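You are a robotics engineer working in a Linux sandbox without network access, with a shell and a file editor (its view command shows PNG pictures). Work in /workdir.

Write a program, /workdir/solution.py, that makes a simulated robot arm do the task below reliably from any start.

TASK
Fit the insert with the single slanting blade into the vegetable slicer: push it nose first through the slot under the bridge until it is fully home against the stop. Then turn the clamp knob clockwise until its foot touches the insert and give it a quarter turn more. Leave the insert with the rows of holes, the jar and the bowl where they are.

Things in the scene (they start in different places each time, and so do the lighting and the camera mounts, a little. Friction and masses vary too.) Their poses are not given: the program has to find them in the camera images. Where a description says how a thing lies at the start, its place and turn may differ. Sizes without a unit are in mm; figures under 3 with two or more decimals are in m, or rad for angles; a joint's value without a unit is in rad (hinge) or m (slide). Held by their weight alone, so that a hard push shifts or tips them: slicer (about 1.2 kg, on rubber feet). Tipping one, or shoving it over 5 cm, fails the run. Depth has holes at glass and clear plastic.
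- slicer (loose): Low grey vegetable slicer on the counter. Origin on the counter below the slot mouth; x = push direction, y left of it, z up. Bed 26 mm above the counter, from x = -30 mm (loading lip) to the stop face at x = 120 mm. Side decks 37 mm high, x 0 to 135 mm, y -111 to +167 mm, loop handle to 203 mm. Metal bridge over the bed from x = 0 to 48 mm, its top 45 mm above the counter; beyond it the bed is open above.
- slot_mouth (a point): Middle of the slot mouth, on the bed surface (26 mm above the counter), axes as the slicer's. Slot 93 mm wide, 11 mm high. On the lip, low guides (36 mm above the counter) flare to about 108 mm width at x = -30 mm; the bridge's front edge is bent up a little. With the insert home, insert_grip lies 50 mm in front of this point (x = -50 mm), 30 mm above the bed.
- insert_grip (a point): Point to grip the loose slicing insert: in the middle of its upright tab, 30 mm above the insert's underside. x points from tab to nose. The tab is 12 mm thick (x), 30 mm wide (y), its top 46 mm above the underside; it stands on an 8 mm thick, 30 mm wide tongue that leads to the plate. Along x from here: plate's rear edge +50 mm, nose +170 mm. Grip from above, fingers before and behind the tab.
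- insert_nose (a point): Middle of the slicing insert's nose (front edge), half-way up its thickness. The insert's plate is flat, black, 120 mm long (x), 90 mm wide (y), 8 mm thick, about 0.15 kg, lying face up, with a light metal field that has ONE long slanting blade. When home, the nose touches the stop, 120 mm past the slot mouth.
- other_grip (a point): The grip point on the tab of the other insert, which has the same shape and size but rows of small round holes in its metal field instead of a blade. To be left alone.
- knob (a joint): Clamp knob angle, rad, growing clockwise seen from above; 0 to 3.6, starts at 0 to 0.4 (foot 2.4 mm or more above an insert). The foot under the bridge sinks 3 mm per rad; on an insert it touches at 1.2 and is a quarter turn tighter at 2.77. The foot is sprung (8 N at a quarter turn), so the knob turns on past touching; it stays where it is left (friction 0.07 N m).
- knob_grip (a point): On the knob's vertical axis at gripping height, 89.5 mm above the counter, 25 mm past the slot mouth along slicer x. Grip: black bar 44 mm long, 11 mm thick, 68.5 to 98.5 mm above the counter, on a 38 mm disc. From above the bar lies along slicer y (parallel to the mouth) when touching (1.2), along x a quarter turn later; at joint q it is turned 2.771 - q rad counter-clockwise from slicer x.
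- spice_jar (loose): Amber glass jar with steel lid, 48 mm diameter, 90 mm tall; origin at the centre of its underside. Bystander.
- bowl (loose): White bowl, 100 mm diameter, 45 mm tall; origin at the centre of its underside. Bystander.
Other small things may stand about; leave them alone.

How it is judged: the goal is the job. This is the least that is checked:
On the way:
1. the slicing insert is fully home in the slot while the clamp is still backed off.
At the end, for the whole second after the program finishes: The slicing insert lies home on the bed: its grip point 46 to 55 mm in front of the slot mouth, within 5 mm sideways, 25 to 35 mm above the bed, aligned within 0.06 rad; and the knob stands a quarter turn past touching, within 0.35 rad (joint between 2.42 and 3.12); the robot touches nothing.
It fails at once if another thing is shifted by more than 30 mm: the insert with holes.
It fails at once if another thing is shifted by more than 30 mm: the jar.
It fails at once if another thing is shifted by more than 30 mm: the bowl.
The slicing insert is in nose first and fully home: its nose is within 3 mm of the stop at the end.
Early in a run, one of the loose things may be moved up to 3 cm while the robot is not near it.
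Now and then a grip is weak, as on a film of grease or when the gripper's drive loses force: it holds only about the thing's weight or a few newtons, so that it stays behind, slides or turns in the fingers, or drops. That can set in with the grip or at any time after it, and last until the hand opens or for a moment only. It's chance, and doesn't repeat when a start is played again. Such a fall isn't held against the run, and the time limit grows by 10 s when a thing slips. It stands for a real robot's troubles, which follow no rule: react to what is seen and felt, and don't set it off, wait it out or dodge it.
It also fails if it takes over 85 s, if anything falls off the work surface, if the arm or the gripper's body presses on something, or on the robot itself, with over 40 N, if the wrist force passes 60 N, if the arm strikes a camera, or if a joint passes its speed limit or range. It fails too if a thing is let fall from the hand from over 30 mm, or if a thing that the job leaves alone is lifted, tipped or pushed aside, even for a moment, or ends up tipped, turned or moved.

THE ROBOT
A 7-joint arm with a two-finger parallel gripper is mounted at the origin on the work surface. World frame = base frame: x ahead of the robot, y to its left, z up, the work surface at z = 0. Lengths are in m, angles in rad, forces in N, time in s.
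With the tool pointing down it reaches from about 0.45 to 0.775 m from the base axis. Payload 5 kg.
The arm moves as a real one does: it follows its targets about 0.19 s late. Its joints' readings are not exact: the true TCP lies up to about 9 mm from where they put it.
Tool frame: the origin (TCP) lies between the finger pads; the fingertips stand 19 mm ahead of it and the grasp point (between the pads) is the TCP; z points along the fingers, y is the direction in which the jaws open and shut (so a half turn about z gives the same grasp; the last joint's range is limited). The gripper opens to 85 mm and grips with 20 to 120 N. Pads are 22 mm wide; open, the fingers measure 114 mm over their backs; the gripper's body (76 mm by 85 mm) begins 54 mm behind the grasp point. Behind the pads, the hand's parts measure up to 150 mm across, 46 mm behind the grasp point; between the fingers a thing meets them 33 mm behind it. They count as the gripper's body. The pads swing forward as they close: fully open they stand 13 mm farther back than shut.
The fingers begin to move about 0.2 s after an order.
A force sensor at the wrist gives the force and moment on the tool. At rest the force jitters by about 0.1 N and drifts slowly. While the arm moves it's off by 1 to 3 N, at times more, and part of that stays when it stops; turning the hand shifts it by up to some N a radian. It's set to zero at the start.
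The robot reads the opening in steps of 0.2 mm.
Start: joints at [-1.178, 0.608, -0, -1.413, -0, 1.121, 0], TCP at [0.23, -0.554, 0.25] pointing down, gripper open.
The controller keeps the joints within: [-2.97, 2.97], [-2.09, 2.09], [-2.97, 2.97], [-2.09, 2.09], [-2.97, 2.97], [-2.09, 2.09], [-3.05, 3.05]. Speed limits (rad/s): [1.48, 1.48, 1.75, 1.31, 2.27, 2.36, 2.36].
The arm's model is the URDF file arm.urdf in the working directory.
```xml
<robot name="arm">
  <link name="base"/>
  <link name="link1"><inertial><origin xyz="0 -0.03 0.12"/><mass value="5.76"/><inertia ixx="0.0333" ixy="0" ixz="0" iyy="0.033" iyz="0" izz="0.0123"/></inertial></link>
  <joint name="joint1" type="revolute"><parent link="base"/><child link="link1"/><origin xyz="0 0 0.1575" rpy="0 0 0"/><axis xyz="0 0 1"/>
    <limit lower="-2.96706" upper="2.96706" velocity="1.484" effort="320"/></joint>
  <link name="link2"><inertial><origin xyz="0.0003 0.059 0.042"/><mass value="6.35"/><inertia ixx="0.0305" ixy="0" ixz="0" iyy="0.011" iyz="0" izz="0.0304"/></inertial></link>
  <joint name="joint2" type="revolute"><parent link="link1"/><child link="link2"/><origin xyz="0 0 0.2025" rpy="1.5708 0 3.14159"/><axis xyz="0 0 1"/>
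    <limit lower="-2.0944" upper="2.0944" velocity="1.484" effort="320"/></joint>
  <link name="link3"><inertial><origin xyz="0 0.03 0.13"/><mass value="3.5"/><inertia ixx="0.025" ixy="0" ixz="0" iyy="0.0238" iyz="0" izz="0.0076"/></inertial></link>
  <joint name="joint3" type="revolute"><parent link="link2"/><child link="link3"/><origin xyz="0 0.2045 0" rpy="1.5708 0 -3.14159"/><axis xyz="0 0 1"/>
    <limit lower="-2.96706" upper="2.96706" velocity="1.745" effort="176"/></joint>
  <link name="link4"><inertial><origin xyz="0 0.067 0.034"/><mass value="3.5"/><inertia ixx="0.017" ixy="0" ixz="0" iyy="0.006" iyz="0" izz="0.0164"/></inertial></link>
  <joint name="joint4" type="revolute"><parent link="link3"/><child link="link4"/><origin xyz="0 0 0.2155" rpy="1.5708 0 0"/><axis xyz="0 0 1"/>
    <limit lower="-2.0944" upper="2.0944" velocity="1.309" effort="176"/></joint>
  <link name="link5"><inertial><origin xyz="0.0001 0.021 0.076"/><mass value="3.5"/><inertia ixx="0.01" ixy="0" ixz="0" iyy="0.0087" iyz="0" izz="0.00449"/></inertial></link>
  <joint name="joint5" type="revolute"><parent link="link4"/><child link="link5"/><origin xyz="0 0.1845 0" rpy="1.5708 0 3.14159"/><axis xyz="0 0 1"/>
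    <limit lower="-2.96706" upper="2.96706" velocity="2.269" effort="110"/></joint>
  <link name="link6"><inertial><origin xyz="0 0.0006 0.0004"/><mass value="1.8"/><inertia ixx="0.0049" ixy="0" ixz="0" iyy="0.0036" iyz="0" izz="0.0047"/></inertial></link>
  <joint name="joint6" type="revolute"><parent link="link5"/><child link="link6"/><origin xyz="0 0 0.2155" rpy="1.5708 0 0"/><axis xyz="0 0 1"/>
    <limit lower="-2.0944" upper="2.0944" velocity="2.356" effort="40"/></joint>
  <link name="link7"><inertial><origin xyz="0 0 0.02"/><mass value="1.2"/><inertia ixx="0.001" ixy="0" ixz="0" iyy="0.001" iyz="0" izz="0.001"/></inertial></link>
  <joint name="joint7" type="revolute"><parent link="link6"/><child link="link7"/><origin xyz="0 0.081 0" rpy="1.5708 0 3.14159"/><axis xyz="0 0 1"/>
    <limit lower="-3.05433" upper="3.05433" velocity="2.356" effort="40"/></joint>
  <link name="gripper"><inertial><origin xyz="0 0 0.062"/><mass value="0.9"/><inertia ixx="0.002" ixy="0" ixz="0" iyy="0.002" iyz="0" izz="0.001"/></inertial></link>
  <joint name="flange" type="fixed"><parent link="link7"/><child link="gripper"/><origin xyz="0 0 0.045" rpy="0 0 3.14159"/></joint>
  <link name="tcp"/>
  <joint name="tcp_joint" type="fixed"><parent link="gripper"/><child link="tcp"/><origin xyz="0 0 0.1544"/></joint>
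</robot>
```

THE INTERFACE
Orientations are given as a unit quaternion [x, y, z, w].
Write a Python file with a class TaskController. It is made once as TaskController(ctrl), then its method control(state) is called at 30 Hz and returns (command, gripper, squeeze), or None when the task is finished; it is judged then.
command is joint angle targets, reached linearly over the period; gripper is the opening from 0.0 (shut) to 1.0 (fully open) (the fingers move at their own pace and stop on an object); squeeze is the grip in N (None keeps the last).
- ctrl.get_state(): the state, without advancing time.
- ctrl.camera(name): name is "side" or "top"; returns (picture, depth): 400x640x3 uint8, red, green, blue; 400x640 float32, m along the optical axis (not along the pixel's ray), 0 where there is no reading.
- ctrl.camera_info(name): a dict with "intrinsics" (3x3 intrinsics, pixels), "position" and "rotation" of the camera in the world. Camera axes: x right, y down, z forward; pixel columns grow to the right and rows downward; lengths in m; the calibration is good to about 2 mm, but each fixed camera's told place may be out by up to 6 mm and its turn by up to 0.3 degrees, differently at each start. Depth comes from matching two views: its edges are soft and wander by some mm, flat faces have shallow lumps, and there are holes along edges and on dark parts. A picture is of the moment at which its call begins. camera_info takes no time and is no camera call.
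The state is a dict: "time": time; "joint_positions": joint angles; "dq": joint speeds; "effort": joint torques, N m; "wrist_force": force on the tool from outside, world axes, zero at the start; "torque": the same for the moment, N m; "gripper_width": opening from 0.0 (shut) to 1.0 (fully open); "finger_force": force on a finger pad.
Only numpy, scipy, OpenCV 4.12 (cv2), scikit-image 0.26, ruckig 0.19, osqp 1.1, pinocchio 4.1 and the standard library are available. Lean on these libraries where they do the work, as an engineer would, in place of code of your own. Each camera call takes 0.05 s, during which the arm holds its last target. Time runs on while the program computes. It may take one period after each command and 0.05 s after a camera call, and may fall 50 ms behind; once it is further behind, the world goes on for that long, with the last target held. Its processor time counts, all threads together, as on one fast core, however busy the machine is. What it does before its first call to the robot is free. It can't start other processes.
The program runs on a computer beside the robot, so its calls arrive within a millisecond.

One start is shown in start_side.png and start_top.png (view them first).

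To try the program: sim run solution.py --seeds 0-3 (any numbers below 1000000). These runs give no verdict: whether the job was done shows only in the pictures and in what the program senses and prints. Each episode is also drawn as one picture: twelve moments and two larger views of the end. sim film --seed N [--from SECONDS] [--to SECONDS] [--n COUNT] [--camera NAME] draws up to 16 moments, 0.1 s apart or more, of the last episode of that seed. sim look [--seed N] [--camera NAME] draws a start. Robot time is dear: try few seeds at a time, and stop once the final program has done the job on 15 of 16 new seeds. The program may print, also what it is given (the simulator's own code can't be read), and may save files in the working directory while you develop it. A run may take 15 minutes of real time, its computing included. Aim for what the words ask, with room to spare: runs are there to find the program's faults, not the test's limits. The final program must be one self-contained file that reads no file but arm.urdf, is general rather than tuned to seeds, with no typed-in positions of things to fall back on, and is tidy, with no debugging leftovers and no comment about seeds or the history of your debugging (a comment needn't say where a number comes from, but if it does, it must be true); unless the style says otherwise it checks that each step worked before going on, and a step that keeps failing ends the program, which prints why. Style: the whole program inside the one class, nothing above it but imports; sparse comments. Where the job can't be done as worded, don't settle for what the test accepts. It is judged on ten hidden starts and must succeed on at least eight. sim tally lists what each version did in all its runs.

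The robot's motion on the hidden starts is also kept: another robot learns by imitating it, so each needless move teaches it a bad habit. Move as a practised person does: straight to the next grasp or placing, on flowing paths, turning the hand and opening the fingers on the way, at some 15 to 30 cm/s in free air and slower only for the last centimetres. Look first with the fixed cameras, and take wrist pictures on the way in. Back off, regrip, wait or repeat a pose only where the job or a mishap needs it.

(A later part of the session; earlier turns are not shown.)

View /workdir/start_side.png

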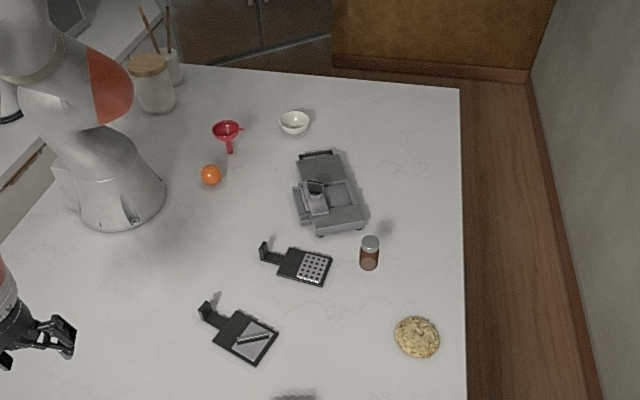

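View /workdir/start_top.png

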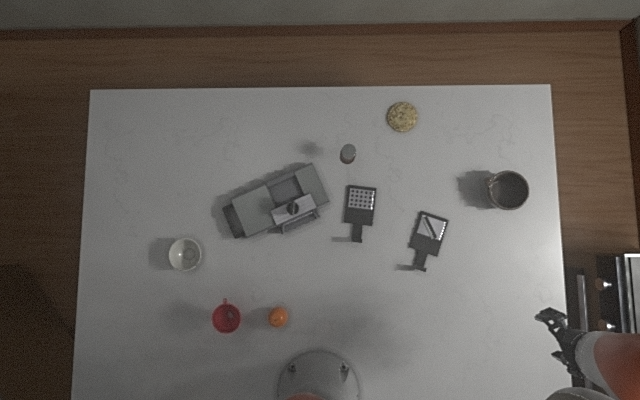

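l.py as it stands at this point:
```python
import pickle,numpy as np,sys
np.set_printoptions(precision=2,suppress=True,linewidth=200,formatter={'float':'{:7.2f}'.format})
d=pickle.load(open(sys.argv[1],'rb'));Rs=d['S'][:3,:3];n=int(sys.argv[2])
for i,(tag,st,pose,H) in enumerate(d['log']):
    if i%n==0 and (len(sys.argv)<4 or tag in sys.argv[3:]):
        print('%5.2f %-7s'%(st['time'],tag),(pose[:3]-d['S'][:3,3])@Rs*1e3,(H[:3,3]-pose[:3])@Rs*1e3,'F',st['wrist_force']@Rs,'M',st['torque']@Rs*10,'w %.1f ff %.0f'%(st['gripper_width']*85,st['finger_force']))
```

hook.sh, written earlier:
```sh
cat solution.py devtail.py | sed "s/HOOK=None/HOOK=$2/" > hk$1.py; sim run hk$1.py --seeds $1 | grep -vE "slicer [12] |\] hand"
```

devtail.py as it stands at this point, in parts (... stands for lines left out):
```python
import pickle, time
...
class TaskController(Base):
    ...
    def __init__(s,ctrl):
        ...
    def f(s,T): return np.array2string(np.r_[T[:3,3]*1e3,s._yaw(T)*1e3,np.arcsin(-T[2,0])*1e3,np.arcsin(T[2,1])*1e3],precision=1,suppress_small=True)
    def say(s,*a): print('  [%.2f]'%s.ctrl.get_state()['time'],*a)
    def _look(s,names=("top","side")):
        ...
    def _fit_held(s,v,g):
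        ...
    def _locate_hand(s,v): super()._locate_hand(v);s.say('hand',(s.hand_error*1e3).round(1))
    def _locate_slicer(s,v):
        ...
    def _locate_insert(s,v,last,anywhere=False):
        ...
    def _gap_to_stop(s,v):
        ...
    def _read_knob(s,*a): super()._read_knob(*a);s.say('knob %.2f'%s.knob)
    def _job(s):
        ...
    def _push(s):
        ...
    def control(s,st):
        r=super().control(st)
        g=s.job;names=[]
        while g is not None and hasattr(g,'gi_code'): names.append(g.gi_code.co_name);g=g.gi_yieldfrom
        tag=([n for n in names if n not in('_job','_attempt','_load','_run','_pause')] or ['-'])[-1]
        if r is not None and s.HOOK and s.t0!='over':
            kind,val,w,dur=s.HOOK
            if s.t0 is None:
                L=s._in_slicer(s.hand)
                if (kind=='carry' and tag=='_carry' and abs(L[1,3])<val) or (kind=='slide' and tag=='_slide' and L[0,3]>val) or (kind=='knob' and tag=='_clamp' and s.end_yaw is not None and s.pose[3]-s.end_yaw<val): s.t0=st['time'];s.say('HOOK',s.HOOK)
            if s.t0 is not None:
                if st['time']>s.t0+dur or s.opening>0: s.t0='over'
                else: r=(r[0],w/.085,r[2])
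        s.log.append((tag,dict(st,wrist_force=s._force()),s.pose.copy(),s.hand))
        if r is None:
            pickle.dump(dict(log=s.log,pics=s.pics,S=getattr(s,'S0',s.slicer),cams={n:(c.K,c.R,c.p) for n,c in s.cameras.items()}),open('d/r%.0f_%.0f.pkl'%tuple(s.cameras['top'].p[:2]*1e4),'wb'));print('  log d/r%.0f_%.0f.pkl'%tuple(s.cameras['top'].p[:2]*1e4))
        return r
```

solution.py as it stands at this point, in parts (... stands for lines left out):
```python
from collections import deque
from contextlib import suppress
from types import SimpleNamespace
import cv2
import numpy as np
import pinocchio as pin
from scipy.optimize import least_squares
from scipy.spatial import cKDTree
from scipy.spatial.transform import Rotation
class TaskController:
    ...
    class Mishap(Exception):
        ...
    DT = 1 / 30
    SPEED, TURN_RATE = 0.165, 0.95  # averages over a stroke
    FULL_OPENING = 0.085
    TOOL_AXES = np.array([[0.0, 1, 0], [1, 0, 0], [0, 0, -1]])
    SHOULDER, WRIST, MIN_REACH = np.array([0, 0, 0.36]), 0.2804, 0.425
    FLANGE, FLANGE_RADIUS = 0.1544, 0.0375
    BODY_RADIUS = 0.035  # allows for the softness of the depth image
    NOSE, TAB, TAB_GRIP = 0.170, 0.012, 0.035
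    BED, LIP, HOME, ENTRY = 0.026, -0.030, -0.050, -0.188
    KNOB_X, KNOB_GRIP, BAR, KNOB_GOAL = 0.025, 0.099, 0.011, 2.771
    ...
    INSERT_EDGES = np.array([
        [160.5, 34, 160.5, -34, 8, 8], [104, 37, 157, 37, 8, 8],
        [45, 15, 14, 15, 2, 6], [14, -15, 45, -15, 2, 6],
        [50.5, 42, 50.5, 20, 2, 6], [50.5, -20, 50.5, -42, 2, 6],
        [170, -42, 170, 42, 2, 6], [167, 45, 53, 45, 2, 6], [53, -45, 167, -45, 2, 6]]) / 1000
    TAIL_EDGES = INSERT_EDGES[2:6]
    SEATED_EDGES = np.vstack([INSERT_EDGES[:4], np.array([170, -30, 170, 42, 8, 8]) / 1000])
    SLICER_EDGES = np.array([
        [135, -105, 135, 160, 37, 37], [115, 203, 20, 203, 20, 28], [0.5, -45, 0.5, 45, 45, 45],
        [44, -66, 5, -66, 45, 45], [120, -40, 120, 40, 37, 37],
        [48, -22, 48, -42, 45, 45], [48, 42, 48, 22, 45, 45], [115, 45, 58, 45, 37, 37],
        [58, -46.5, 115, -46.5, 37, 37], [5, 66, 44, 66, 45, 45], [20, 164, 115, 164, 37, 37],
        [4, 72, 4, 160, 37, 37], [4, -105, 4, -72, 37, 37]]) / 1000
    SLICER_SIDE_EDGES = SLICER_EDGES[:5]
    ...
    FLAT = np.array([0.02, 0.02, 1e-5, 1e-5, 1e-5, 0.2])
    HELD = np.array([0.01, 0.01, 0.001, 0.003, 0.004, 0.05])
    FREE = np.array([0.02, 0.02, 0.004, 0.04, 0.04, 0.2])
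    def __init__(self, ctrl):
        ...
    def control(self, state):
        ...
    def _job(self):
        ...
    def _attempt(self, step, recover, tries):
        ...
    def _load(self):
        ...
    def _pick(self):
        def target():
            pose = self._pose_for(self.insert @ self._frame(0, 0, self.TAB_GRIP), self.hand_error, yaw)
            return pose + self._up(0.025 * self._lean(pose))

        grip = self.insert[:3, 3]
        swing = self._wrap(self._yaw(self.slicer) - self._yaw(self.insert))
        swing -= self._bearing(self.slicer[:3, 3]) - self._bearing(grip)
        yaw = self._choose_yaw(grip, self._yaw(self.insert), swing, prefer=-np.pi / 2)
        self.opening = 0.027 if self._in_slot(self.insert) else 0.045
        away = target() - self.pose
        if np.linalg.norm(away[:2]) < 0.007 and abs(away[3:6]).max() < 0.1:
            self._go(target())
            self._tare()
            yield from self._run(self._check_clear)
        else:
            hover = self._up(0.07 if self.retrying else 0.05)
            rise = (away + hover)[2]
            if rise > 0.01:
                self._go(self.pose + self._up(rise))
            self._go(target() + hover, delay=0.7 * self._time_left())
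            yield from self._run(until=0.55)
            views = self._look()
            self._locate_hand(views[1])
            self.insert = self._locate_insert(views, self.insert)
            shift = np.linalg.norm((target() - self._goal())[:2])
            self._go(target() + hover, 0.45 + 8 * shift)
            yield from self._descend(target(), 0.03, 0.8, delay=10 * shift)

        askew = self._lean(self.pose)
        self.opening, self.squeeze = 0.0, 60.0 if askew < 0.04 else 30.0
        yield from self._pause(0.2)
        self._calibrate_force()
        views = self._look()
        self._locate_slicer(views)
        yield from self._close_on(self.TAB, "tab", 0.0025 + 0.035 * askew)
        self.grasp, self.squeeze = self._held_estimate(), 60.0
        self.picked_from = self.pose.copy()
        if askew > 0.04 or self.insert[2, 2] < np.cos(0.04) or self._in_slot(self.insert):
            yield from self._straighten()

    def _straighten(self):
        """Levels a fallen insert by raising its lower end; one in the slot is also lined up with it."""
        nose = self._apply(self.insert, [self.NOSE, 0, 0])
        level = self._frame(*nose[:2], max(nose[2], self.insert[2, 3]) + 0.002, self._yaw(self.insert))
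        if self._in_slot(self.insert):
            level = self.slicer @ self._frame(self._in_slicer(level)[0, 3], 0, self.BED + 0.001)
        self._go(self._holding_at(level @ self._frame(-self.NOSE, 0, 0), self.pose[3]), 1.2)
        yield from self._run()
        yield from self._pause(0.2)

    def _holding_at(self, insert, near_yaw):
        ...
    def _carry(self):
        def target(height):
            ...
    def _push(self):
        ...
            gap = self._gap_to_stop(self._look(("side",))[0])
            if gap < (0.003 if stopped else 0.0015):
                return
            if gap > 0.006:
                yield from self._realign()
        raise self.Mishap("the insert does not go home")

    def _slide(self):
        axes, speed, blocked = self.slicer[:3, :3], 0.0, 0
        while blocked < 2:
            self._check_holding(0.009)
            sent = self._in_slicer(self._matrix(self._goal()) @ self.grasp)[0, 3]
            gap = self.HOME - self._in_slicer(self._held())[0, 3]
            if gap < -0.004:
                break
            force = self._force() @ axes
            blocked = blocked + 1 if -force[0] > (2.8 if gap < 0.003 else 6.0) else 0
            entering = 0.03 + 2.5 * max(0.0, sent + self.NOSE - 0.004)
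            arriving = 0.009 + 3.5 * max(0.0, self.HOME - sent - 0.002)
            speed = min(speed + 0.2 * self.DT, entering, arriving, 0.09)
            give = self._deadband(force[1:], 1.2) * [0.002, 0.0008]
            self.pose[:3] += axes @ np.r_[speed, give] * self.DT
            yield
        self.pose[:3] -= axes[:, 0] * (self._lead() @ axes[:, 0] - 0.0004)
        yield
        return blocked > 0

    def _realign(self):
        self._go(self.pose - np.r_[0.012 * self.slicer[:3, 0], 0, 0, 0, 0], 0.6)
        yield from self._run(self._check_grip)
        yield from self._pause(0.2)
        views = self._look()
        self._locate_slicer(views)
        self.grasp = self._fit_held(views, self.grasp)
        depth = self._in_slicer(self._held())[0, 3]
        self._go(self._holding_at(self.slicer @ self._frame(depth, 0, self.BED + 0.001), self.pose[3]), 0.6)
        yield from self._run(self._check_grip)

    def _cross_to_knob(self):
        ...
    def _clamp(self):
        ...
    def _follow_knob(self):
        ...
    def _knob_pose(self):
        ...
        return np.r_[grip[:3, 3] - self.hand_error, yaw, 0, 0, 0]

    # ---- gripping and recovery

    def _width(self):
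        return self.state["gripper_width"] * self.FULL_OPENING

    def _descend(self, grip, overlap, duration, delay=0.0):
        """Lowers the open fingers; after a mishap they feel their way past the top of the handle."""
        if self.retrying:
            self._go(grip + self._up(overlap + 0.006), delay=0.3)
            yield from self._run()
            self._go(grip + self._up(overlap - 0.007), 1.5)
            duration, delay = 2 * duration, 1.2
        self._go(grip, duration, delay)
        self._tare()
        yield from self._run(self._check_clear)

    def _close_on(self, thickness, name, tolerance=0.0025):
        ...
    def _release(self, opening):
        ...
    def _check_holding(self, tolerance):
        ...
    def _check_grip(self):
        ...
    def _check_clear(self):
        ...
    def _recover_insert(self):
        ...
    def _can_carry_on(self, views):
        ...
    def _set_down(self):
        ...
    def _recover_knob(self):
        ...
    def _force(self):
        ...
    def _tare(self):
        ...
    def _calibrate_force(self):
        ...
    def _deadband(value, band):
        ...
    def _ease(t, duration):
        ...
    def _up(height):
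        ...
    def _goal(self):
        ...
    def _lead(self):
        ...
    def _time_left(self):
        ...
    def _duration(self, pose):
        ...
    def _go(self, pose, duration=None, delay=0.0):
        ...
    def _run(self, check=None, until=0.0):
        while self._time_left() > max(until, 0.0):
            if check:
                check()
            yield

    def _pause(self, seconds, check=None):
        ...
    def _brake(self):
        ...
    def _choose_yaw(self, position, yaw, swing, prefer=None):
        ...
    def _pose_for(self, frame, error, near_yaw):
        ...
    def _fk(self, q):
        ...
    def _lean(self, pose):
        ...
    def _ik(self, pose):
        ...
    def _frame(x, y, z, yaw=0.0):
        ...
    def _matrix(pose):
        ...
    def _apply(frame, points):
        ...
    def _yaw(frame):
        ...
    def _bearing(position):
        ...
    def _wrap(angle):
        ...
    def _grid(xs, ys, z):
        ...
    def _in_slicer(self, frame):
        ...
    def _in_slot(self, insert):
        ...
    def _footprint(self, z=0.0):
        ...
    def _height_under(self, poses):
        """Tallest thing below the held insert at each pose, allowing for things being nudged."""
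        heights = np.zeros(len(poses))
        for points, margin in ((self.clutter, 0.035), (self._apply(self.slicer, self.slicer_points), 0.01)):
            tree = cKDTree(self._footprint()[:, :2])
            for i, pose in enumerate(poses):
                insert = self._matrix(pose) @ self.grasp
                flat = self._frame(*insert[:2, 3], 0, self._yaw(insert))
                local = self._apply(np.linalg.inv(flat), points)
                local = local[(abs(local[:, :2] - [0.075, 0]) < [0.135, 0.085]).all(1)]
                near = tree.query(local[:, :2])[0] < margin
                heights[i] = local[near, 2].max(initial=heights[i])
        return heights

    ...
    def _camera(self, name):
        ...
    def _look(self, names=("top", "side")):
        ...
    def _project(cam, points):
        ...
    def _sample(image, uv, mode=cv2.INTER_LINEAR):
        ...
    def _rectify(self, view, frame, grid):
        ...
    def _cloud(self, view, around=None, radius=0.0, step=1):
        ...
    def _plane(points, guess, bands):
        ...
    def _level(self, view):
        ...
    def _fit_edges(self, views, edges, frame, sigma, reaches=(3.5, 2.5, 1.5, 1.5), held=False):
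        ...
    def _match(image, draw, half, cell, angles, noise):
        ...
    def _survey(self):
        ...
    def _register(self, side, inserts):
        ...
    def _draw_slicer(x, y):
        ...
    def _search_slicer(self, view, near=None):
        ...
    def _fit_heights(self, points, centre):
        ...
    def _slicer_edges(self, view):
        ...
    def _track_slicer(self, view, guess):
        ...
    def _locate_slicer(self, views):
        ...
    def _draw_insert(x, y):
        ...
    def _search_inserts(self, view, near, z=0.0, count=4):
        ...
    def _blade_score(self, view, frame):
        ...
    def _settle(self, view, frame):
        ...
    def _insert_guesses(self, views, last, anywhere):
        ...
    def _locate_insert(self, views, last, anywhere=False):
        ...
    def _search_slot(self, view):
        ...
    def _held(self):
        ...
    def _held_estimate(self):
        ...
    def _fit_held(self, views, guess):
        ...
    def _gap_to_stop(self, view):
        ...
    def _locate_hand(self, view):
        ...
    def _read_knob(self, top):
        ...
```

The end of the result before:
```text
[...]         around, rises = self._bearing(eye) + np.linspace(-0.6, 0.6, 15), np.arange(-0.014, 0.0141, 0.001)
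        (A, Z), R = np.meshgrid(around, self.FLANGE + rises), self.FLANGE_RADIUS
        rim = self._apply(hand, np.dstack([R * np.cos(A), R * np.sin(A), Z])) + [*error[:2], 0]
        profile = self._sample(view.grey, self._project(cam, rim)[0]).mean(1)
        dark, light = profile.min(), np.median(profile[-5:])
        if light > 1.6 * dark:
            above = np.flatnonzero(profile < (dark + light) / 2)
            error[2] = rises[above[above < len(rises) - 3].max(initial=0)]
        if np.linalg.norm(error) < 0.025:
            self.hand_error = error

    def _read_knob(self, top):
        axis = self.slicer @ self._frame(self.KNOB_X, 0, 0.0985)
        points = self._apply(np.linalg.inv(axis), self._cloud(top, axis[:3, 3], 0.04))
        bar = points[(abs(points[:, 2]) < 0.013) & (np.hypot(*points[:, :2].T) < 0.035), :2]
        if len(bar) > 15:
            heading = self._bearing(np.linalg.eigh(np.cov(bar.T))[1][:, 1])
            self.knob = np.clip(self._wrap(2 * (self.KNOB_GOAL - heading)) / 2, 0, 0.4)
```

```bash
cd /workdir; python - <<'E'
s=open('solution.py').read()
def rep(a,b):
    global s
    assert s.count(a)==1,(s.count(a),a); s=s.replace(a,b)
rep("(2.8 if gap < 0.003 else 6.0)","(2.8 if gap < 0.0015 else 6.0)")
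rep("        return blocked > 0\n","        return blocked > 0 and gap < 0.0015\n")
rep("    def _slide(self):\n",'    def _slide(self):\n        """Pushes along the slot, giving way to its walls; tells whether the stop was felt."""\n')
rep("max(until, 0.0)","until")
rep("@ axes[:, 0] - 0.0004)","@ axes[:, 0] - 0.0004)")
rep('''        for points, margin in ((self.clutter, 0.035), (self._apply(self.slicer, self.slicer_points), 0.01)):
            tree = cKDTree(self._footprint()[:, :2])
''','''        tree = cKDTree(self._footprint()[:, :2])
        for points, margin in ((self.clutter, 0.035), (self._apply(self.slicer, self.slicer_points), 0.01)):
''')
open('solution.py','w').write(s)
E
sim run solution.py --seeds 100-107
```

```text
seed 100: ran (17.25 s, 0.07 s of it while the program computed)
  peaks (forces smoothed over 0.04 s; joint_speed as a share of its limit): {'wrist_N': 9.29, 'joint_speed': 0.77}
  printed:
    Done: the insert is home and the clamp is tight.
seed 101: stopped at 2.99 s: the force at the wrist passed 60 N (2.99 s, 0.07 s of it while the program computed)
  peaks (forces smoothed over 0.04 s; joint_speed as a share of its limit): {'wrist_N': 65.77, 'joint_speed': 0.68}
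seed 102: ran (18.75 s, 0.07 s of it while the program computed)
  peaks (forces smoothed over 0.04 s; joint_speed as a share of its limit): {'wrist_N': 9.22, 'joint_speed': 0.79}
  printed:
    Done: the insert is home and the clamp is tight.
seed 103: ran (17.85 s, 0.07 s of it while the program computed)
  peaks (forces smoothed over 0.04 s; joint_speed as a share of its limit): {'wrist_N': 10.85, 'joint_speed': 0.8}
  printed:
    Done: the insert is home and the clamp is tight.
seed 104: ran (17.94 s, 0.06 s of it while the program computed)
  peaks (forces smoothed over 0.04 s; joint_speed as a share of its limit): {'wrist_N': 11.1, 'joint_speed': 0.79}
  printed:
    Done: the insert is home and the clamp is tight.
seed 105: ran (18.56 s, 0.07 s of it while the program computed)
  peaks (forces smoothed over 0.04 s; joint_speed as a share of its limit): {'wrist_N': 11.66, 'joint_speed': 0.79}
  printed:
    Done: the insert is home and the clamp is tight.
seed 106: ran (17.63 s, 0.05 s of it while the program computed)
  peaks (forces smoothed over 0.04 s; joint_speed as a share of its limit): {'wrist_N': 10.08, 'joint_speed': 0.79}
  printed:
    Done: the insert is home and the clamp is tight.
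seed 107: ran (17.74 s, 0.06 s of it while the program computed)
  peaks (forces smoothed over 0.04 s; joint_speed as a share of its limit): {'wrist_N': 8.41, 'joint_speed': 0.77}
  printed:
    Done: the insert is home and the clamp is tight.
seed 100 drawn, picture: /workdir/pics/film_51_100.png
seed 101 drawn, picture: /workdir/pics/film_51_101.png
seed 102 drawn, picture: /workdir/pics/film_51_102.png
seed 103 drawn, picture: /workdir/pics/film_51_103.png
seed 104 drawn, picture: /workdir/pics/film_51_104.png
seed 105 drawn, picture: /workdir/pics/film_51_105.png
seed 106 drawn, picture: /workdir/pics/film_51_106.png
seed 107 drawn, picture: /workdir/pics/film_51_107.png
8 run
```

View /workdir/pics/film_51_101.png

```bash
cd /workdir; cat solution.py devtail.py | sed "s/        r=super().control(st)/        r=super().control(st) if st['time']<2.75 else None/" > hk.py; sim run hk.py --seeds 101
```

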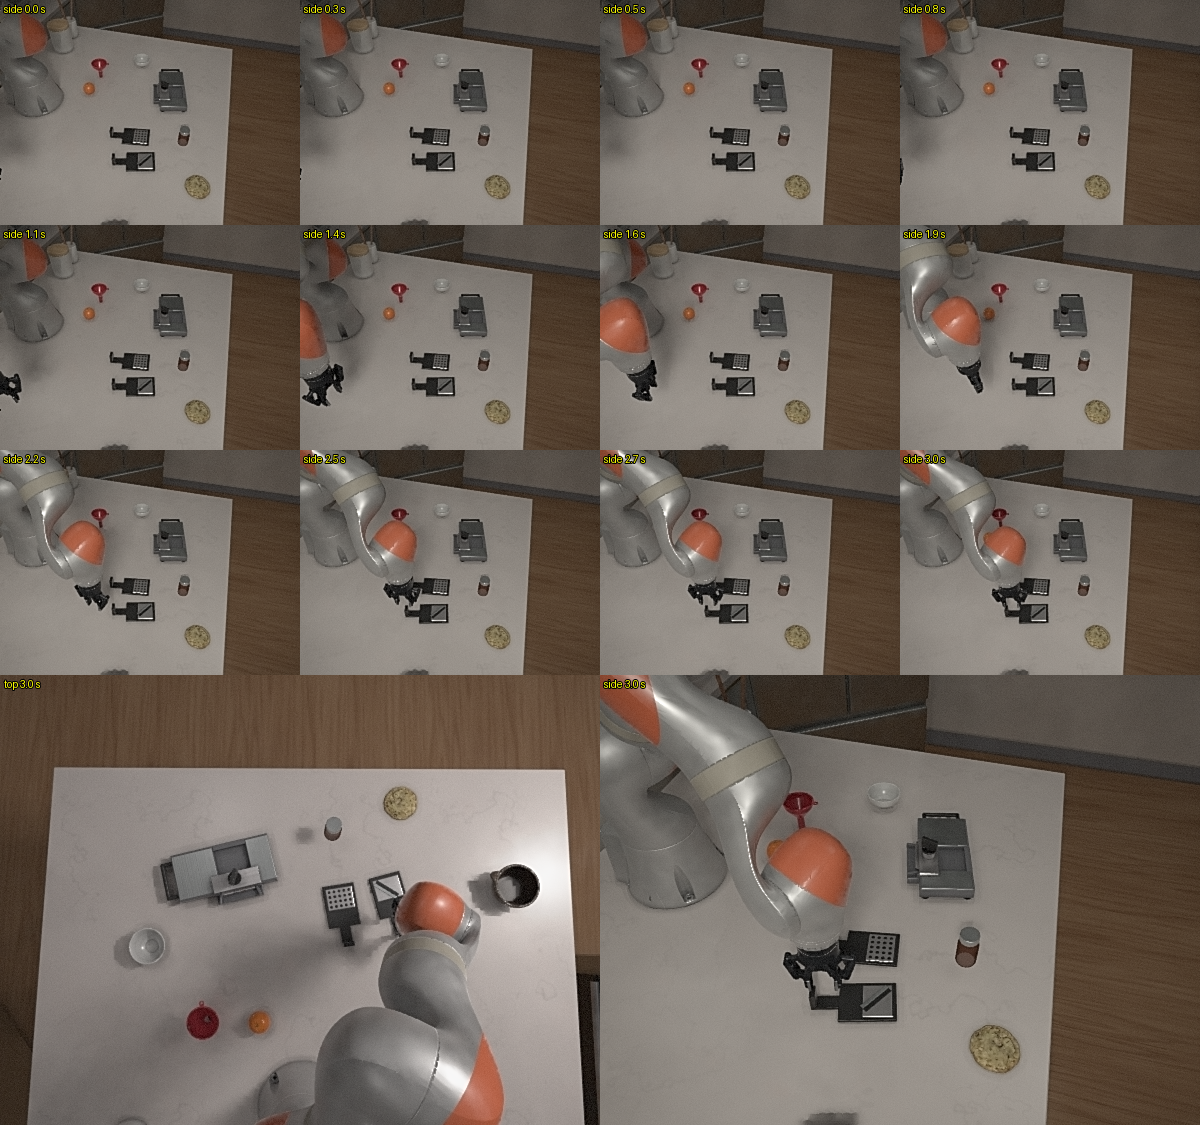

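```text
seed 101: ran (4.06 s, 0.06 s of it while the program computed)
  peaks (forces smoothed over 0.04 s; joint_speed as a share of its limit): {'wrist_N': 1.88, 'joint_speed': 0.68}
  printed:
      [0.16] slicer 2 [-0.  -0.1 -0.   1.2  0.  -0. ]
      [0.16] knob 0.26
      [2.36] hand [-6.   1.9 -2. ]
      [2.36] insert [ 491.6 -248.2    0.   273.4   -0.    -0. ] moved [ 0.2  0.   0.   3.3 -0.  -0. ]
      log d/r4297_-50.pkl
seed 101 drawn, picture: /workdir/pics/film_52_101.png
1 run
```

```bash
cd /workdir; sim film --seed 101 --from 2.0 --to 3.1 --n 12 --camera side; python l.py d/r4297_-50.pkl 2 | awk '$1>1.9' | cut -c1-80
```

```text
picture: /workdir/pics/part_2_101.png
 1.96 _pick   [-251.42 -439.29  113.10] [ -40.82  -30.10   20.82] F [  -1.17   -
 2.02 _pick   [-240.77 -431.70  107.74] [ -38.07  -28.04   19.42] F [  -2.22   -
 2.09 _pick   [-231.24 -424.91  102.93] [ -34.99  -25.74   17.86] F [  -1.67   -
 2.16 _pick   [-222.87 -418.96   98.72] [ -31.65  -23.25   16.15] F [  -1.55   -
 2.23 _pick   [-215.71 -413.85   95.10] [ -28.11  -20.62   14.34] F [  -1.42   -
 2.39 _descend [-209.64 -409.67   92.14] [ -13.48   -9.67    6.82] F [   0.95   
 2.46 _descend [-204.30 -406.61   89.66] [ -14.71   -9.71    7.16] F [   1.57   
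 2.52 _descend [-199.58 -404.65   86.63] [ -15.26   -8.79    8.11] F [   1.25   
 2.59 _descend [-195.63 -403.61   82.33] [ -14.50   -6.85   10.12] F [   1.93   
 2.66 _descend [-192.68 -403.16   76.56] [ -12.67   -4.70   13.26] F [   2.08   
 2.73 _descend [-190.90 -403.01   69.52] [  -9.99   -2.92   16.96] F [   2.76
```

View /workdir/pics/part_2_101.png

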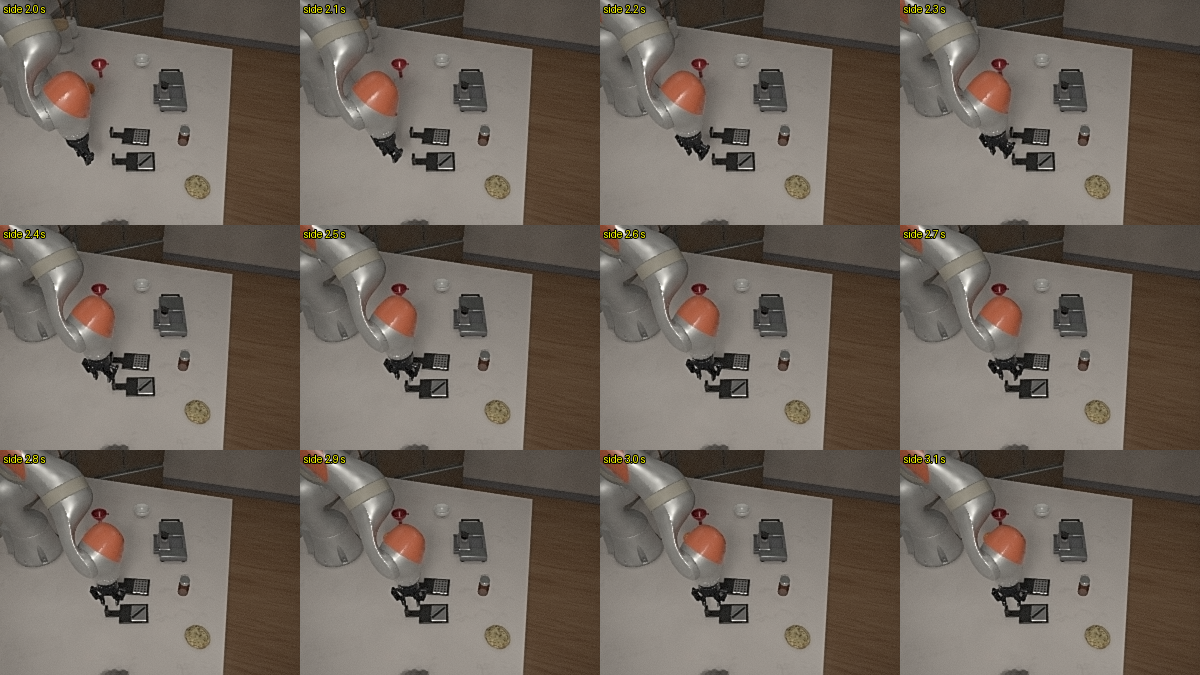

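```bash
cd /workdir; python - <<'E'
s=open('solution.py').read()
def rep(a,b):
    global s
    assert s.count(a)==1,(s.count(a),a); s=s.replace(a,b)
rep("        self.opening = 0.027 if self._in_slot(self.insert) else 0.045\n        away","        self.opening = self._pick_opening()\n        away")
rep('''            yield from self._descend(target(), 0.03, 0.8, delay=10 * shift)

        askew = self._lean(self.pose)
        self.opening, self.squeeze = 0.0, 60.0 if askew < 0.04 else 30.0
        yield from self._pause(0.2)
''','''            yield from self._descend(target(), 0.03, 0.8, delay=10 * shift, until=0.12)
            self.insert = self._locate_insert(self._look(), self.insert)
            if np.linalg.norm((target() - self._goal())[:2]) > 0.003:
                self._go(target())
                yield from self._run(self._check_clear)

        askew = self._lean(self._goal())
        self.opening, self.squeeze = 0.0, 60.0 if askew < 0.04 else 30.0
        yield from self._pause(0.25, self._check_clear)
''')
rep('''    def _straighten(self):''','''    def _pick_opening(self):
        """Wide open where there is room, so that a finger cannot land on a tab that was nudged."""
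        if self._in_slot(self.insert):
            return 0.027
        local = self._apply(np.linalg.inv(self.insert), self.clutter[self.clutter[:, 2] > 0.018])
        crowded = (abs(local[:, :2]) < [0.07, 0.028]).all(1).any()
        return 0.045 if crowded or self.retrying else self.FULL_OPENING

    def _straighten(self):''')
rep("def _descend(self, grip, overlap, duration, delay=0.0):","def _descend(self, grip, overlap, duration, delay=0.0, until=0.0):")
rep('''        self._go(grip, duration, delay)
        self._tare()
        yield from self._run(self._check_clear)''','''        self._go(grip, duration, delay)
        self._tare()
        yield from self._run(self._check_clear, until)''')
rep('''        while blocked < 2:
''','''        entered, look_at = False, 0.018 - self.NOSE
        while blocked < 2:
''')
rep('''            blocked = blocked + 1 if''','''            if look_at < sent < self.HOME - 0.01 and (not entered or -force[0] > 3.5):
                entered, look_at = True, sent + 0.02
                self._check_slicer_still()
            blocked = blocked + 1 if''')
rep('''    def _realign(self):''','''    def _check_slicer_still(self):
        before = self.slicer
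        self._locate_slicer(self._look(("side",)))
        if np.linalg.norm(self._in_slicer(before)[:2, 3]) > 0.005:
            raise self.Mishap("the slicer has moved")

    def _realign(self):''')
open('solution.py','w').write(s)
E
cat solution.py devtail.py > dev.py; sim run dev.py --seeds 101;  sim run dev.py --seeds 4-5
```

```text
seed 101: ran (20.59 s, 0.06 s of it while the program computed)
  peaks (forces smoothed over 0.04 s; joint_speed as a share of its limit): {'wrist_N': 9.98, 'joint_speed': 0.78}
  printed:
      [0.16] slicer 2 [-0.  -0.1 -0.   1.2  0.  -0. ]
      [0.16] knob 0.26
      [2.36] hand [-6.   1.9 -2. ]
      [2.36] insert [ 491.6 -248.2    0.   273.4   -0.    -0. ] moved [ 0.2  0.   0.   3.3 -0.  -0. ]
      [3.23] insert [ 467.9 -264.1    0.   271.    -0.    -0. ] moved [-27.2  -8.9  -0.   -2.5  -0.    0. ]
      [4.09] slicer 2 [ 0.   0.  -0.   0.2  0.  -0. ]
      [5.38] held [ -5.3   3.6 -37.1   0.   -0.    0. ] -> [ -7.6   3.7 -37.8  -7.4   0.5  -0.9]
      [6.94] slicer 2 [-0.  -0.1 -0.   0.4  0.  -0. ]
      [6.94] held [ -5.3   3.6 -37.1   0.   -0.    0. ] -> [ -7.8  -1.4 -37.4 -12.8   0.5  -2.2]
      [6.94] hand [-6.9 -0.8  1. ]
      [8.89] slicer 1 [ 0.1 -0.1 -0.   0.8  0.   0. ]
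      [10.88] slicer 1 [ 0.7 -0.5  0.   0.6 -0.   0. ]
      [10.88] gap -0.2 [-49.8   2.   26.    3.5  -0.    0. ] kin [-49.8   1.2  28.2  -0.7   0.7   0. ]
      [12.39] hand [-2.  -1.7  1. ]
      [12.39] slicer 1 [ 0.3 -1.1  0.   0.8 -0.   0. ]
      [12.39] gap 0.0 [-50.    2.6  26.    4.5  -0.    0. ] kin None
    Done: the insert is home and the clamp is tight.
      [17.19] END
      [19.29] CHECK insert [-50.2   0.8  26.  -11.9  -0.    0. ] q 0.90 knob(depth) 2.89 slicer moved [ 0.3 -1.3  0.   1.6 -0.   0. ]
      log d/r4297_-50.pkl
seed 101 drawn, picture: /workdir/pics/film_53_101.png
1 run
seed 4: ran (20.11 s, 0.11 s of it while the program computed)
  peaks (forces smoothed over 0.04 s; joint_speed as a share of its limit): {'wrist_N': 9.06, 'joint_speed': 0.77}
  printed:
      [0.16] slicer 2 [-0.  -0.2 -0.   0.7  0.  -0. ]
      [0.16] knob 0.40
      [2.56] hand [-7.7 -1.6 -0. ]
      [2.56] insert [ 490.8 -200.     0.  -135.7   -0.    -0. ] moved [ 0.   0.2  0.   1.6 -0.  -0. ]
      [3.42] insert [ 490.8 -200.2    0.  -134.3   -0.    -0. ] moved [ 0.  -0.2 -0.   1.5  0.  -0. ]
      [3.79] slicer 2 [ 0.   0.  -0.   0.2  0.  -0. ]
      [5.11] held [ -7.4  -2.7 -35.2   0.    0.   -0. ] -> [ -9.6  -2.5 -35.9 -13.2   1.9  -1.8]
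      [6.61] slicer 2 [ 0.  -0.  -0.  -1.1  0.  -0. ]
      [6.61] held [ -7.4  -2.7 -35.2   0.    0.   -0. ] -> [ -6.   -5.2 -35.3 -13.8   2.4  -1.5]
      [6.61] hand [-3.7 -3.1  2. ]
      [8.56] slicer 1 [-0.   0.   0.   0.4 -0.   0. ]
      [10.54] slicer 1 [ 0.4 -0.1  0.  -1.6 -0.   0. ]
      [10.54] gap 0.4 [-50.4   2.   26.   -2.3   0.    0. ] kin [-49.8   1.2  27.8  -0.3   0.7  -0.1]
      [11.99] hand [-1.8 -7.8  3. ]
      [11.99] slicer 1 [ 0.5 -0.5  0.   3.7 -0.   0. ]
      [11.99] gap 0.6 [-50.6   1.7  26.   -4.2  -0.    0. ] kin None
    Done: the insert is home and the clamp is tight.
      [16.66] END
      [18.76] CHECK insert [-50.    0.6  26.   -7.4  -0.    0. ] q 0.87 knob(depth) 2.70 slicer moved [ 1.9  0.7  0.  -2.7 -0.   0. ]
      log d/r4158_-107.pkl
seed 5: ran (22.42 s)
  peaks (forces smoothed over 0.04 s; joint_speed as a share of its limit): {'wrist_N': 8.6, 'joint_speed': 0.87}
  printed:
      [0.10] slicer 2 [-0.  -0.4 -0.  -1.5  0.  -0. ]
      [0.10] knob 0.01
      [2.90] hand [-4.2 -0.7 -0. ]
      [2.90] insert [ 479.1 -116.7    0.  -485.5   -0.    -0. ] moved [22.5 -2.1  0.  -4.4 -0.  -0. ]
      [3.97] insert [ 479.  -116.8    0.  -484.3   -0.    -0. ] moved [-0.  -0.1 -0.   1.2  0.  -0. ]
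      [4.33] slicer 2 [-0.  -0.1 -0.  -0.8  0.  -0. ]
      [5.62] held [ -3.4  -2.8 -35.2   0.    0.    0. ] -> [ -6.3  -2.1 -36.3 -12.4   1.7  -3. ]
    6.0 s: the grip on the insert is weak
      [6.58] held [ -3.4  -2.8 -35.2   0.    0.    0. ] -> [ -5.6  -3.2 -38.6 -17.8   7.3  -2.7]
      [7.43] held [ -5.6  -3.2 -38.6 -17.8   7.3  -2.7] -> [ -5.5  -2.8 -39.3 -17.5   7.   -4.4]
      [8.27] slicer 2 [ 0.1  0.1 -0.  -0.8  0.  -0. ]
      [8.27] held [ -5.6  -3.2 -38.6 -17.8   7.3  -2.7] -> [ -3.9  -3.2 -39.4 -21.8   7.1  -4.1]
      [8.27] hand [-1.6 -5.4  3. ]
      [10.18] slicer 1 [-0.2  0.  -0.  -1.7 -0.   0. ]
      [12.20] slicer 1 [ 1.  -1.1  0.   7.7 -0.   0. ]
      [12.20] gap 0.7 [-50.7   2.3  26.    4.1  -0.    0. ] kin [-49.5   1.   27.8   1.8   0.6  -0.1]
      [14.02] hand [ 1.  -4.9  1. ]
      [14.02] slicer 1 [ 0.1  0.3  0.  -2.3 -0.   0. ]
      [14.02] gap 0.6 [-50.6   1.   26.   11.8  -0.    0. ] kin None
    Done: the insert is home and the clamp is tight.
      [19.02] END
      [21.12] CHECK insert [-50.3  -0.7  26.    3.4  -0.    0. ] q 0.89 knob(depth) 2.75 slicer moved [ 0.8 -1.7  0.  11.7 -0.   0. ]
      log d/r4247_142.pkl
seed 4 drawn, picture: /workdir/pics/film_55_4.png
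seed 5 drawn, picture: /workdir/pics/film_55_5.png
2 run
```

```bash
cd /workdir; md5sum solution.py; sim run solution.py --seeds 200-207 | grep -v drawn; sim run solution.py --seeds 208-215 | grep -v drawn
python - <<'E'
import cv2,glob,numpy as np
t=[]
for s in range(200,216):
    im=cv2.imread(glob.glob(f'pics/film_*_{s}.png')[0])[675:,600:][70:370,190:500];im=cv2.convertScaleAbs(cv2.resize(im,None,fx=1.55,fy=1.55,interpolation=cv2.INTER_CUBIC),alpha=1.3);cv2.putText(im,str(s),(5,20),0,.7,(0,255,255),2);t.append(im)
cv2.imwrite('a.png',np.vstack([np.hstack(t[i:i+4]) for i in range(0,16,4)]))
E
```

View /workdir/a.png

```text
85ee046bfddddc0bfee83574504b37d3  solution.py
seed 200: ran (19.04 s, 0.11 s of it while the program computed)
  peaks (forces smoothed over 0.04 s; joint_speed as a share of its limit): {'wrist_N': 11.35, 'joint_speed': 0.79}
  printed:
    Done: the insert is home and the clamp is tight.
seed 201: ran (18.47 s, 0.11 s of it while the program computed)
  peaks (forces smoothed over 0.04 s; joint_speed as a share of its limit): {'wrist_N': 10.68, 'joint_speed': 0.8}
  printed:
    Done: the insert is home and the clamp is tight.
seed 202: ran (19.72 s, 0.1 s of it while the program computed)
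  peaks (forces smoothed over 0.04 s; joint_speed as a share of its limit): {'wrist_N': 8.38, 'joint_speed': 0.78}
  printed:
    6.7 s: the grip on the insert is weak
    Done: the insert is home and the clamp is tight.
seed 203: ran (18.38 s, 0.12 s of it while the program computed)
  peaks (forces smoothed over 0.04 s; joint_speed as a share of its limit): {'wrist_N': 10.88, 'joint_speed': 0.79}
  printed:
    Done: the insert is home and the clamp is tight.
seed 204: ran (17.73 s, 0.07 s of it while the program computed)
  peaks (forces smoothed over 0.04 s; joint_speed as a share of its limit): {'wrist_N': 11.53, 'joint_speed': 0.77}
  printed:
    Done: the insert is home and the clamp is tight.
seed 205: ran (18.12 s, 0.05 s of it while the program computed)
  peaks (forces smoothed over 0.04 s; joint_speed as a share of its limit): {'wrist_N': 8.83, 'joint_speed': 0.79}
  printed:
    Done: the insert is home and the clamp is tight.
seed 206: ran (19.1 s, 0.07 s of it while the program computed)
  peaks (forces smoothed over 0.04 s; joint_speed as a share of its limit): {'wrist_N': 7.32, 'joint_speed': 0.79}
  printed:
    Done: the insert is home and the clamp is tight.
seed 207: ran (19.68 s, 0.05 s of it while the program computed)
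  peaks (forces smoothed over 0.04 s; joint_speed as a share of its limit): {'wrist_N': 11.15, 'joint_speed': 0.8}
  printed:
    Done: the insert is home and the clamp is tight.
8 run
seed 208: ran (17.72 s, 0.08 s of it while the program computed)
  peaks (forces smoothed over 0.04 s; joint_speed as a share of its limit): {'wrist_N': 6.96, 'joint_speed': 0.77}
  printed:
    Done: the insert is home and the clamp is tight.
seed 209: ran (17.92 s, 0.08 s of it while the program computed)
  peaks (forces smoothed over 0.04 s; joint_speed as a share of its limit): {'wrist_N': 7.53, 'joint_speed': 0.78}
  printed:
    Done: the insert is home and the clamp is tight.
seed 210: ran (18.17 s, 0.07 s of it while the program computed)
  peaks (forces smoothed over 0.04 s; joint_speed as a share of its limit): {'wrist_N': 8.09, 'joint_speed': 0.79}
  printed:
    Done: the insert is home and the clamp is tight.
seed 211: ran (18.16 s, 0.09 s of it while the program computed)
  peaks (forces smoothed over 0.04 s; joint_speed as a share of its limit): {'wrist_N': 8.32, 'joint_speed': 0.8}
  printed:
    Done: the insert is home and the clamp is tight.
seed 212: ran (17.84 s, 0.07 s of it while the program computed)
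  peaks (forces smoothed over 0.04 s; joint_speed as a share of its limit): {'wrist_N': 8.61, 'joint_speed': 0.79}
  printed:
    Done: the insert is home and the clamp is tight.
seed 213: ran (17.39 s, 0.06 s of it while the program computed)
  peaks (forces smoothed over 0.04 s; joint_speed as a share of its limit): {'wrist_N': 10.59, 'joint_speed': 0.77}
  printed:
    Done: the insert is home and the clamp is tight.
seed 214: ran (16.89 s, 0.06 s of it while the program computed)
  peaks (forces smoothed over 0.04 s; joint_speed as a share of its limit): {'wrist_N': 9.53, 'joint_speed': 0.77}
  printed:
    Done: the insert is home and the clamp is tight.
seed 215: ran (18.16 s, 0.06 s of it while the program computed)
  peaks (forces smoothed over 0.04 s; joint_speed as a share of its limit): {'wrist_N': 8.36, 'joint_speed': 0.8}
  printed:
    Done: the insert is home and the clamp is tight.
8 run
```

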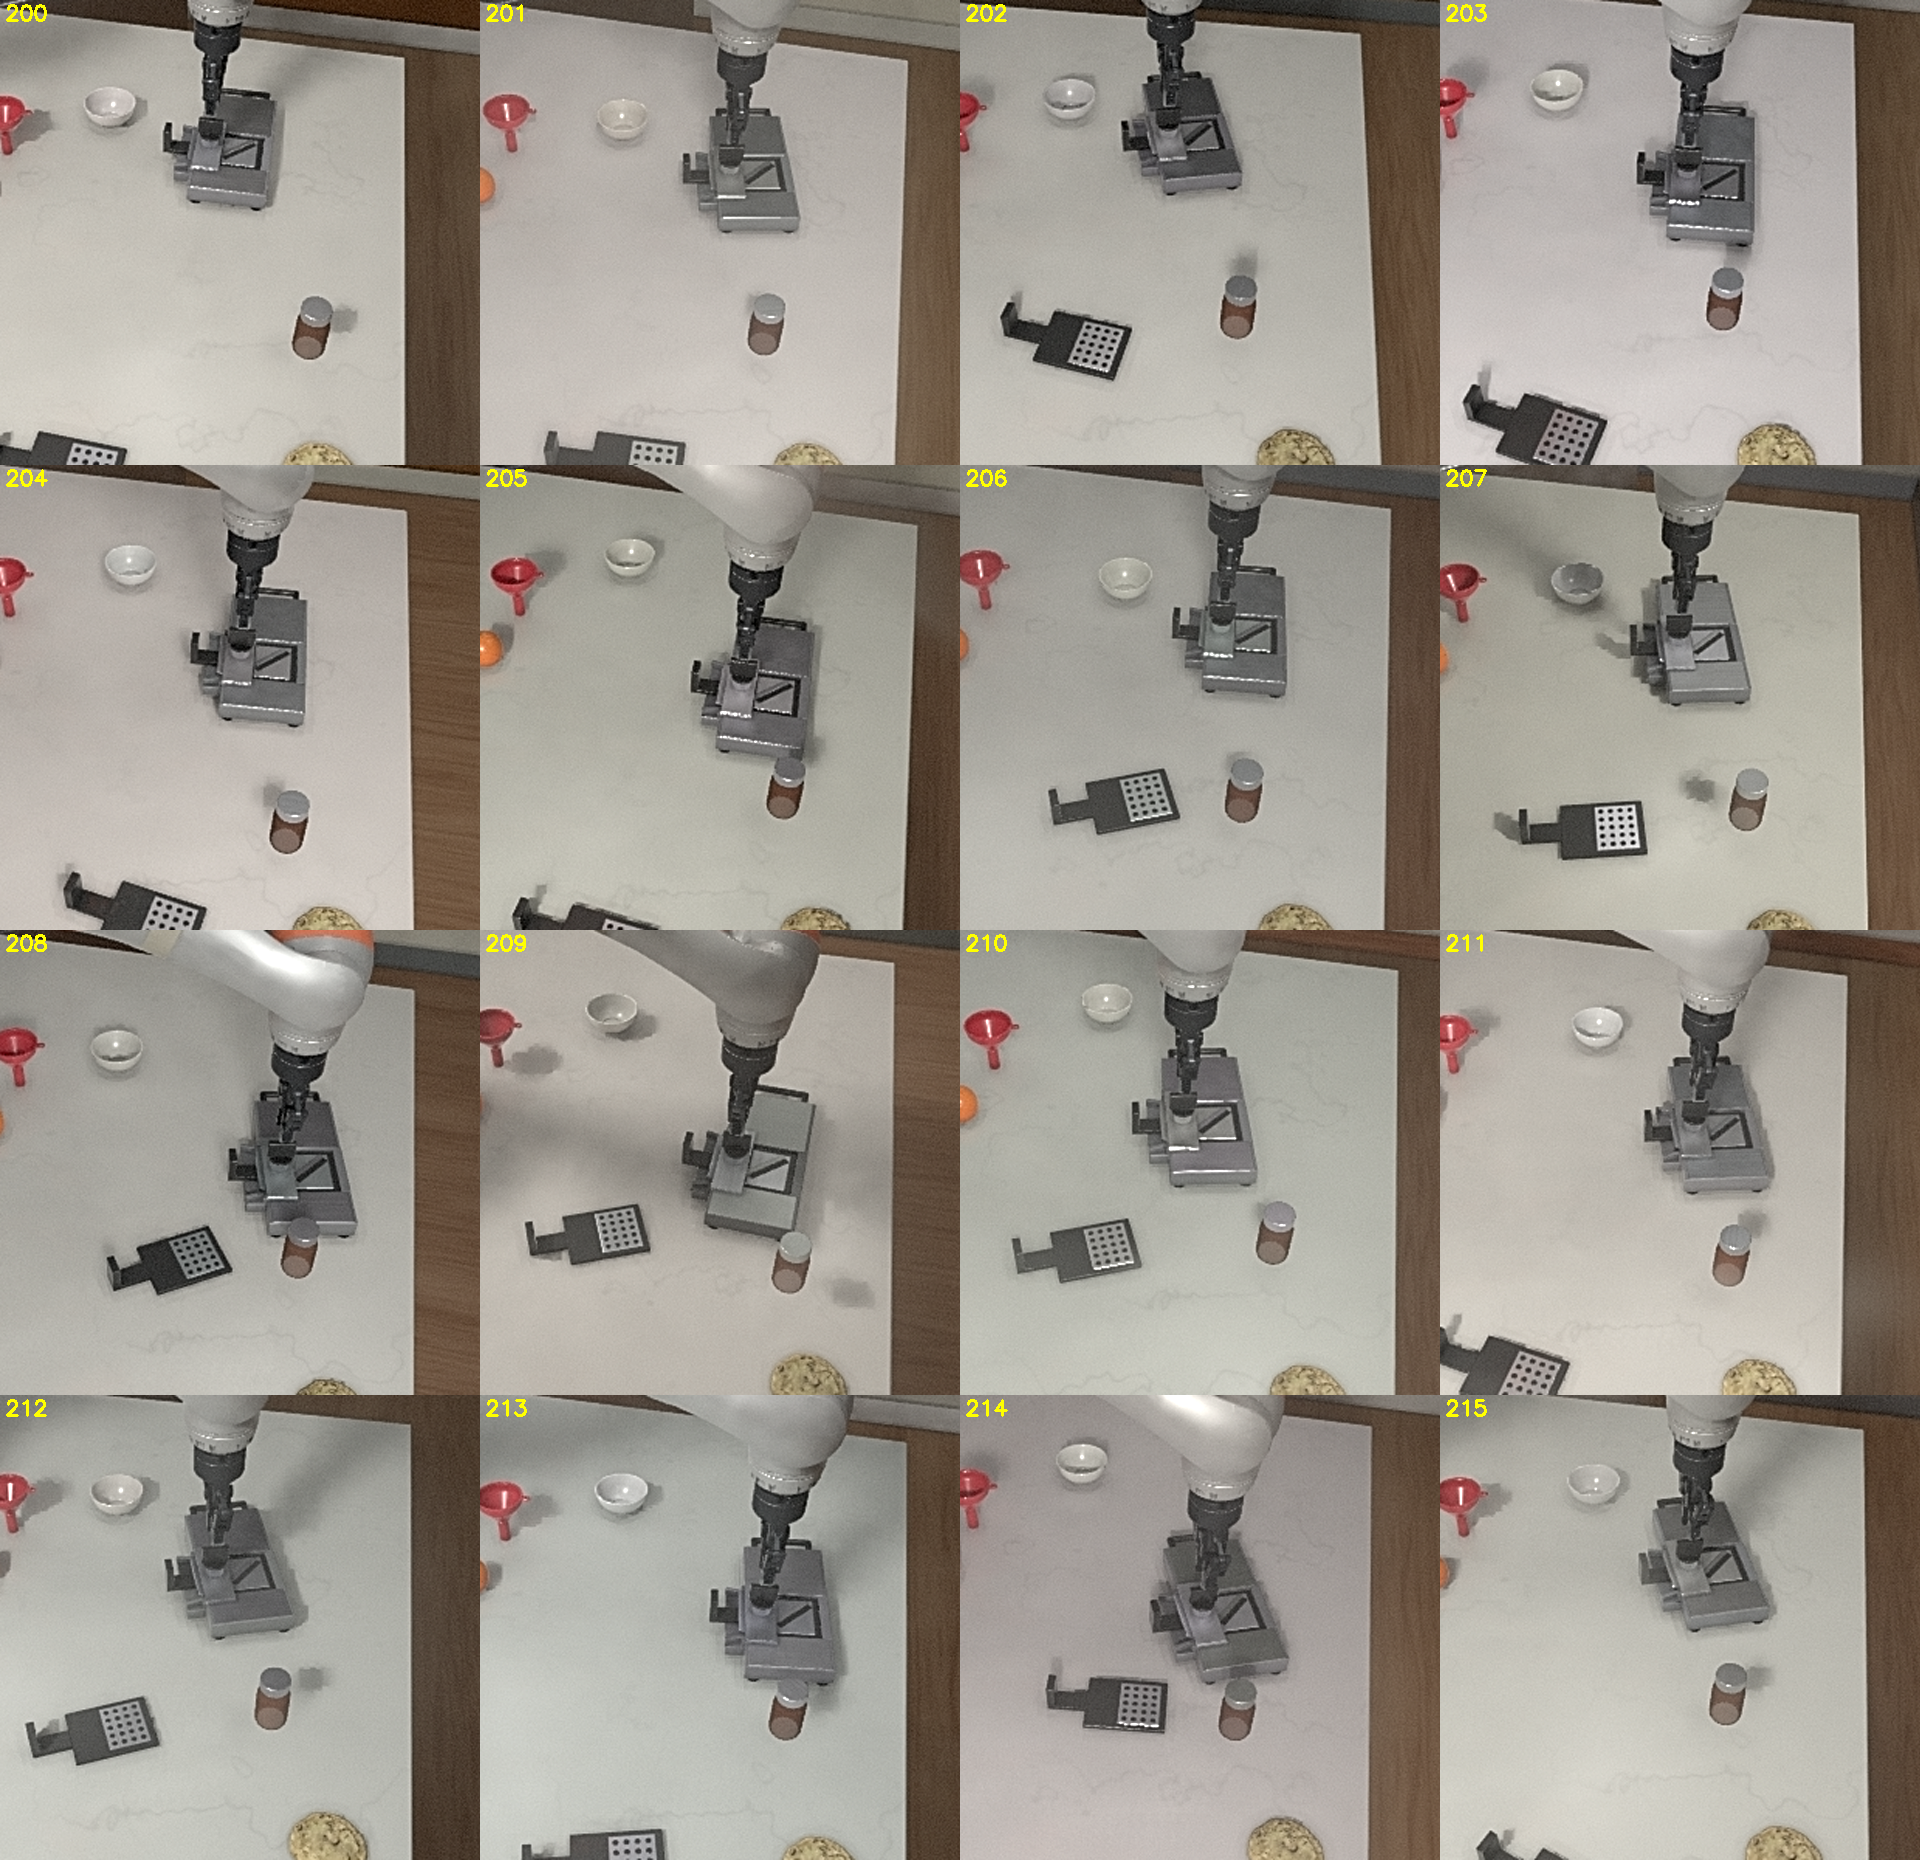

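```bash
cd /workdir; sim tally | tail -30; mkdir -p dev && mv d a*.png t[0-9]*.py hk*.py x1*.py dev.py devtail.py hook.sh per.py probe.py g.py h.py l.py pl.py v.py v2.py dev/; rm -rf __pycache__; md5sum solution.py; grep -nE "print|open\(|[Ss]eed" solution.py; ls
```

```text
versions 1-7: 35 runs
version 8, hk22.py: 1 runs, on seeds 22; peak wrist force 62 N, highest fall 3 mm, largest shift of a thing to be left alone 0 mm
version 9, hk22.py: 1 runs, on seeds 22; peak wrist force 10 N, highest fall 4 mm, largest shift of a thing to be left alone 0 mm
version 10, hk7.py: 1 runs, on seeds 7; peak wrist force 22 N, highest fall 34 mm, largest shift of a thing to be left alone 1 mm
version 11, hk2.py: 1 runs, on seeds 2; peak wrist force 11 N, highest fall 34 mm, largest shift of a thing to be left alone 11 mm
version 12, hk23.py: 1 runs, on seeds 23; peak wrist force 30 N, highest fall 0 mm, largest shift of a thing to be left alone 0 mm
version 13, hk10.py: 1 runs, on seeds 10; peak wrist force 9 N, highest fall 20 mm, largest shift of a thing to be left alone 0 mm
version 14, hk7.py: 1 runs, on seeds 7; peak wrist force 14 N, highest fall 47 mm, largest shift of a thing to be left alone 0 mm
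version 15, hk23.py: 1 runs, on seeds 23; peak wrist force 15 N, highest fall 0 mm, largest shift of a thing to be left alone 0 mm
version 16, solution.py: 8 runs, on seeds 100-107; peak wrist force 66 N, highest fall 0 mm, largest shift of a thing to be left alone 0 mm
version 17, hk.py: 1 runs, on seeds 101; peak wrist force 2 N, highest fall 0 mm, largest shift of a thing to be left alone 0 mm
version 18, dev.py: 3 runs, on seeds 4-5,101; peak wrist force 10 N, highest fall 0 mm, largest shift of a thing to be left alone 0 mm
version 19, solution.py as it stands: 16 runs, on seeds 200-215; peak wrist force 12 N, highest fall 0 mm, largest shift of a thing to be left alone 0 mm
85ee046bfddddc0bfee83574504b37d3  solution.py
91:            print(f"Stopped: {why}")
107:        print("Done: the insert is home and the clamp is tight.")
115:                print(f"{self.state['time']:.1f} s: {why}")
621:    def _footprint(self, z=0.0):
629:        tree = cKDTree(self._footprint()[:, :2])
781:        plates = [self._apply(f, self._footprint(0.008)) for f in inserts if f is not self.insert]
arm.urdf
b.png
dev
pics
solution.py
start_side.png
start_top.png
```

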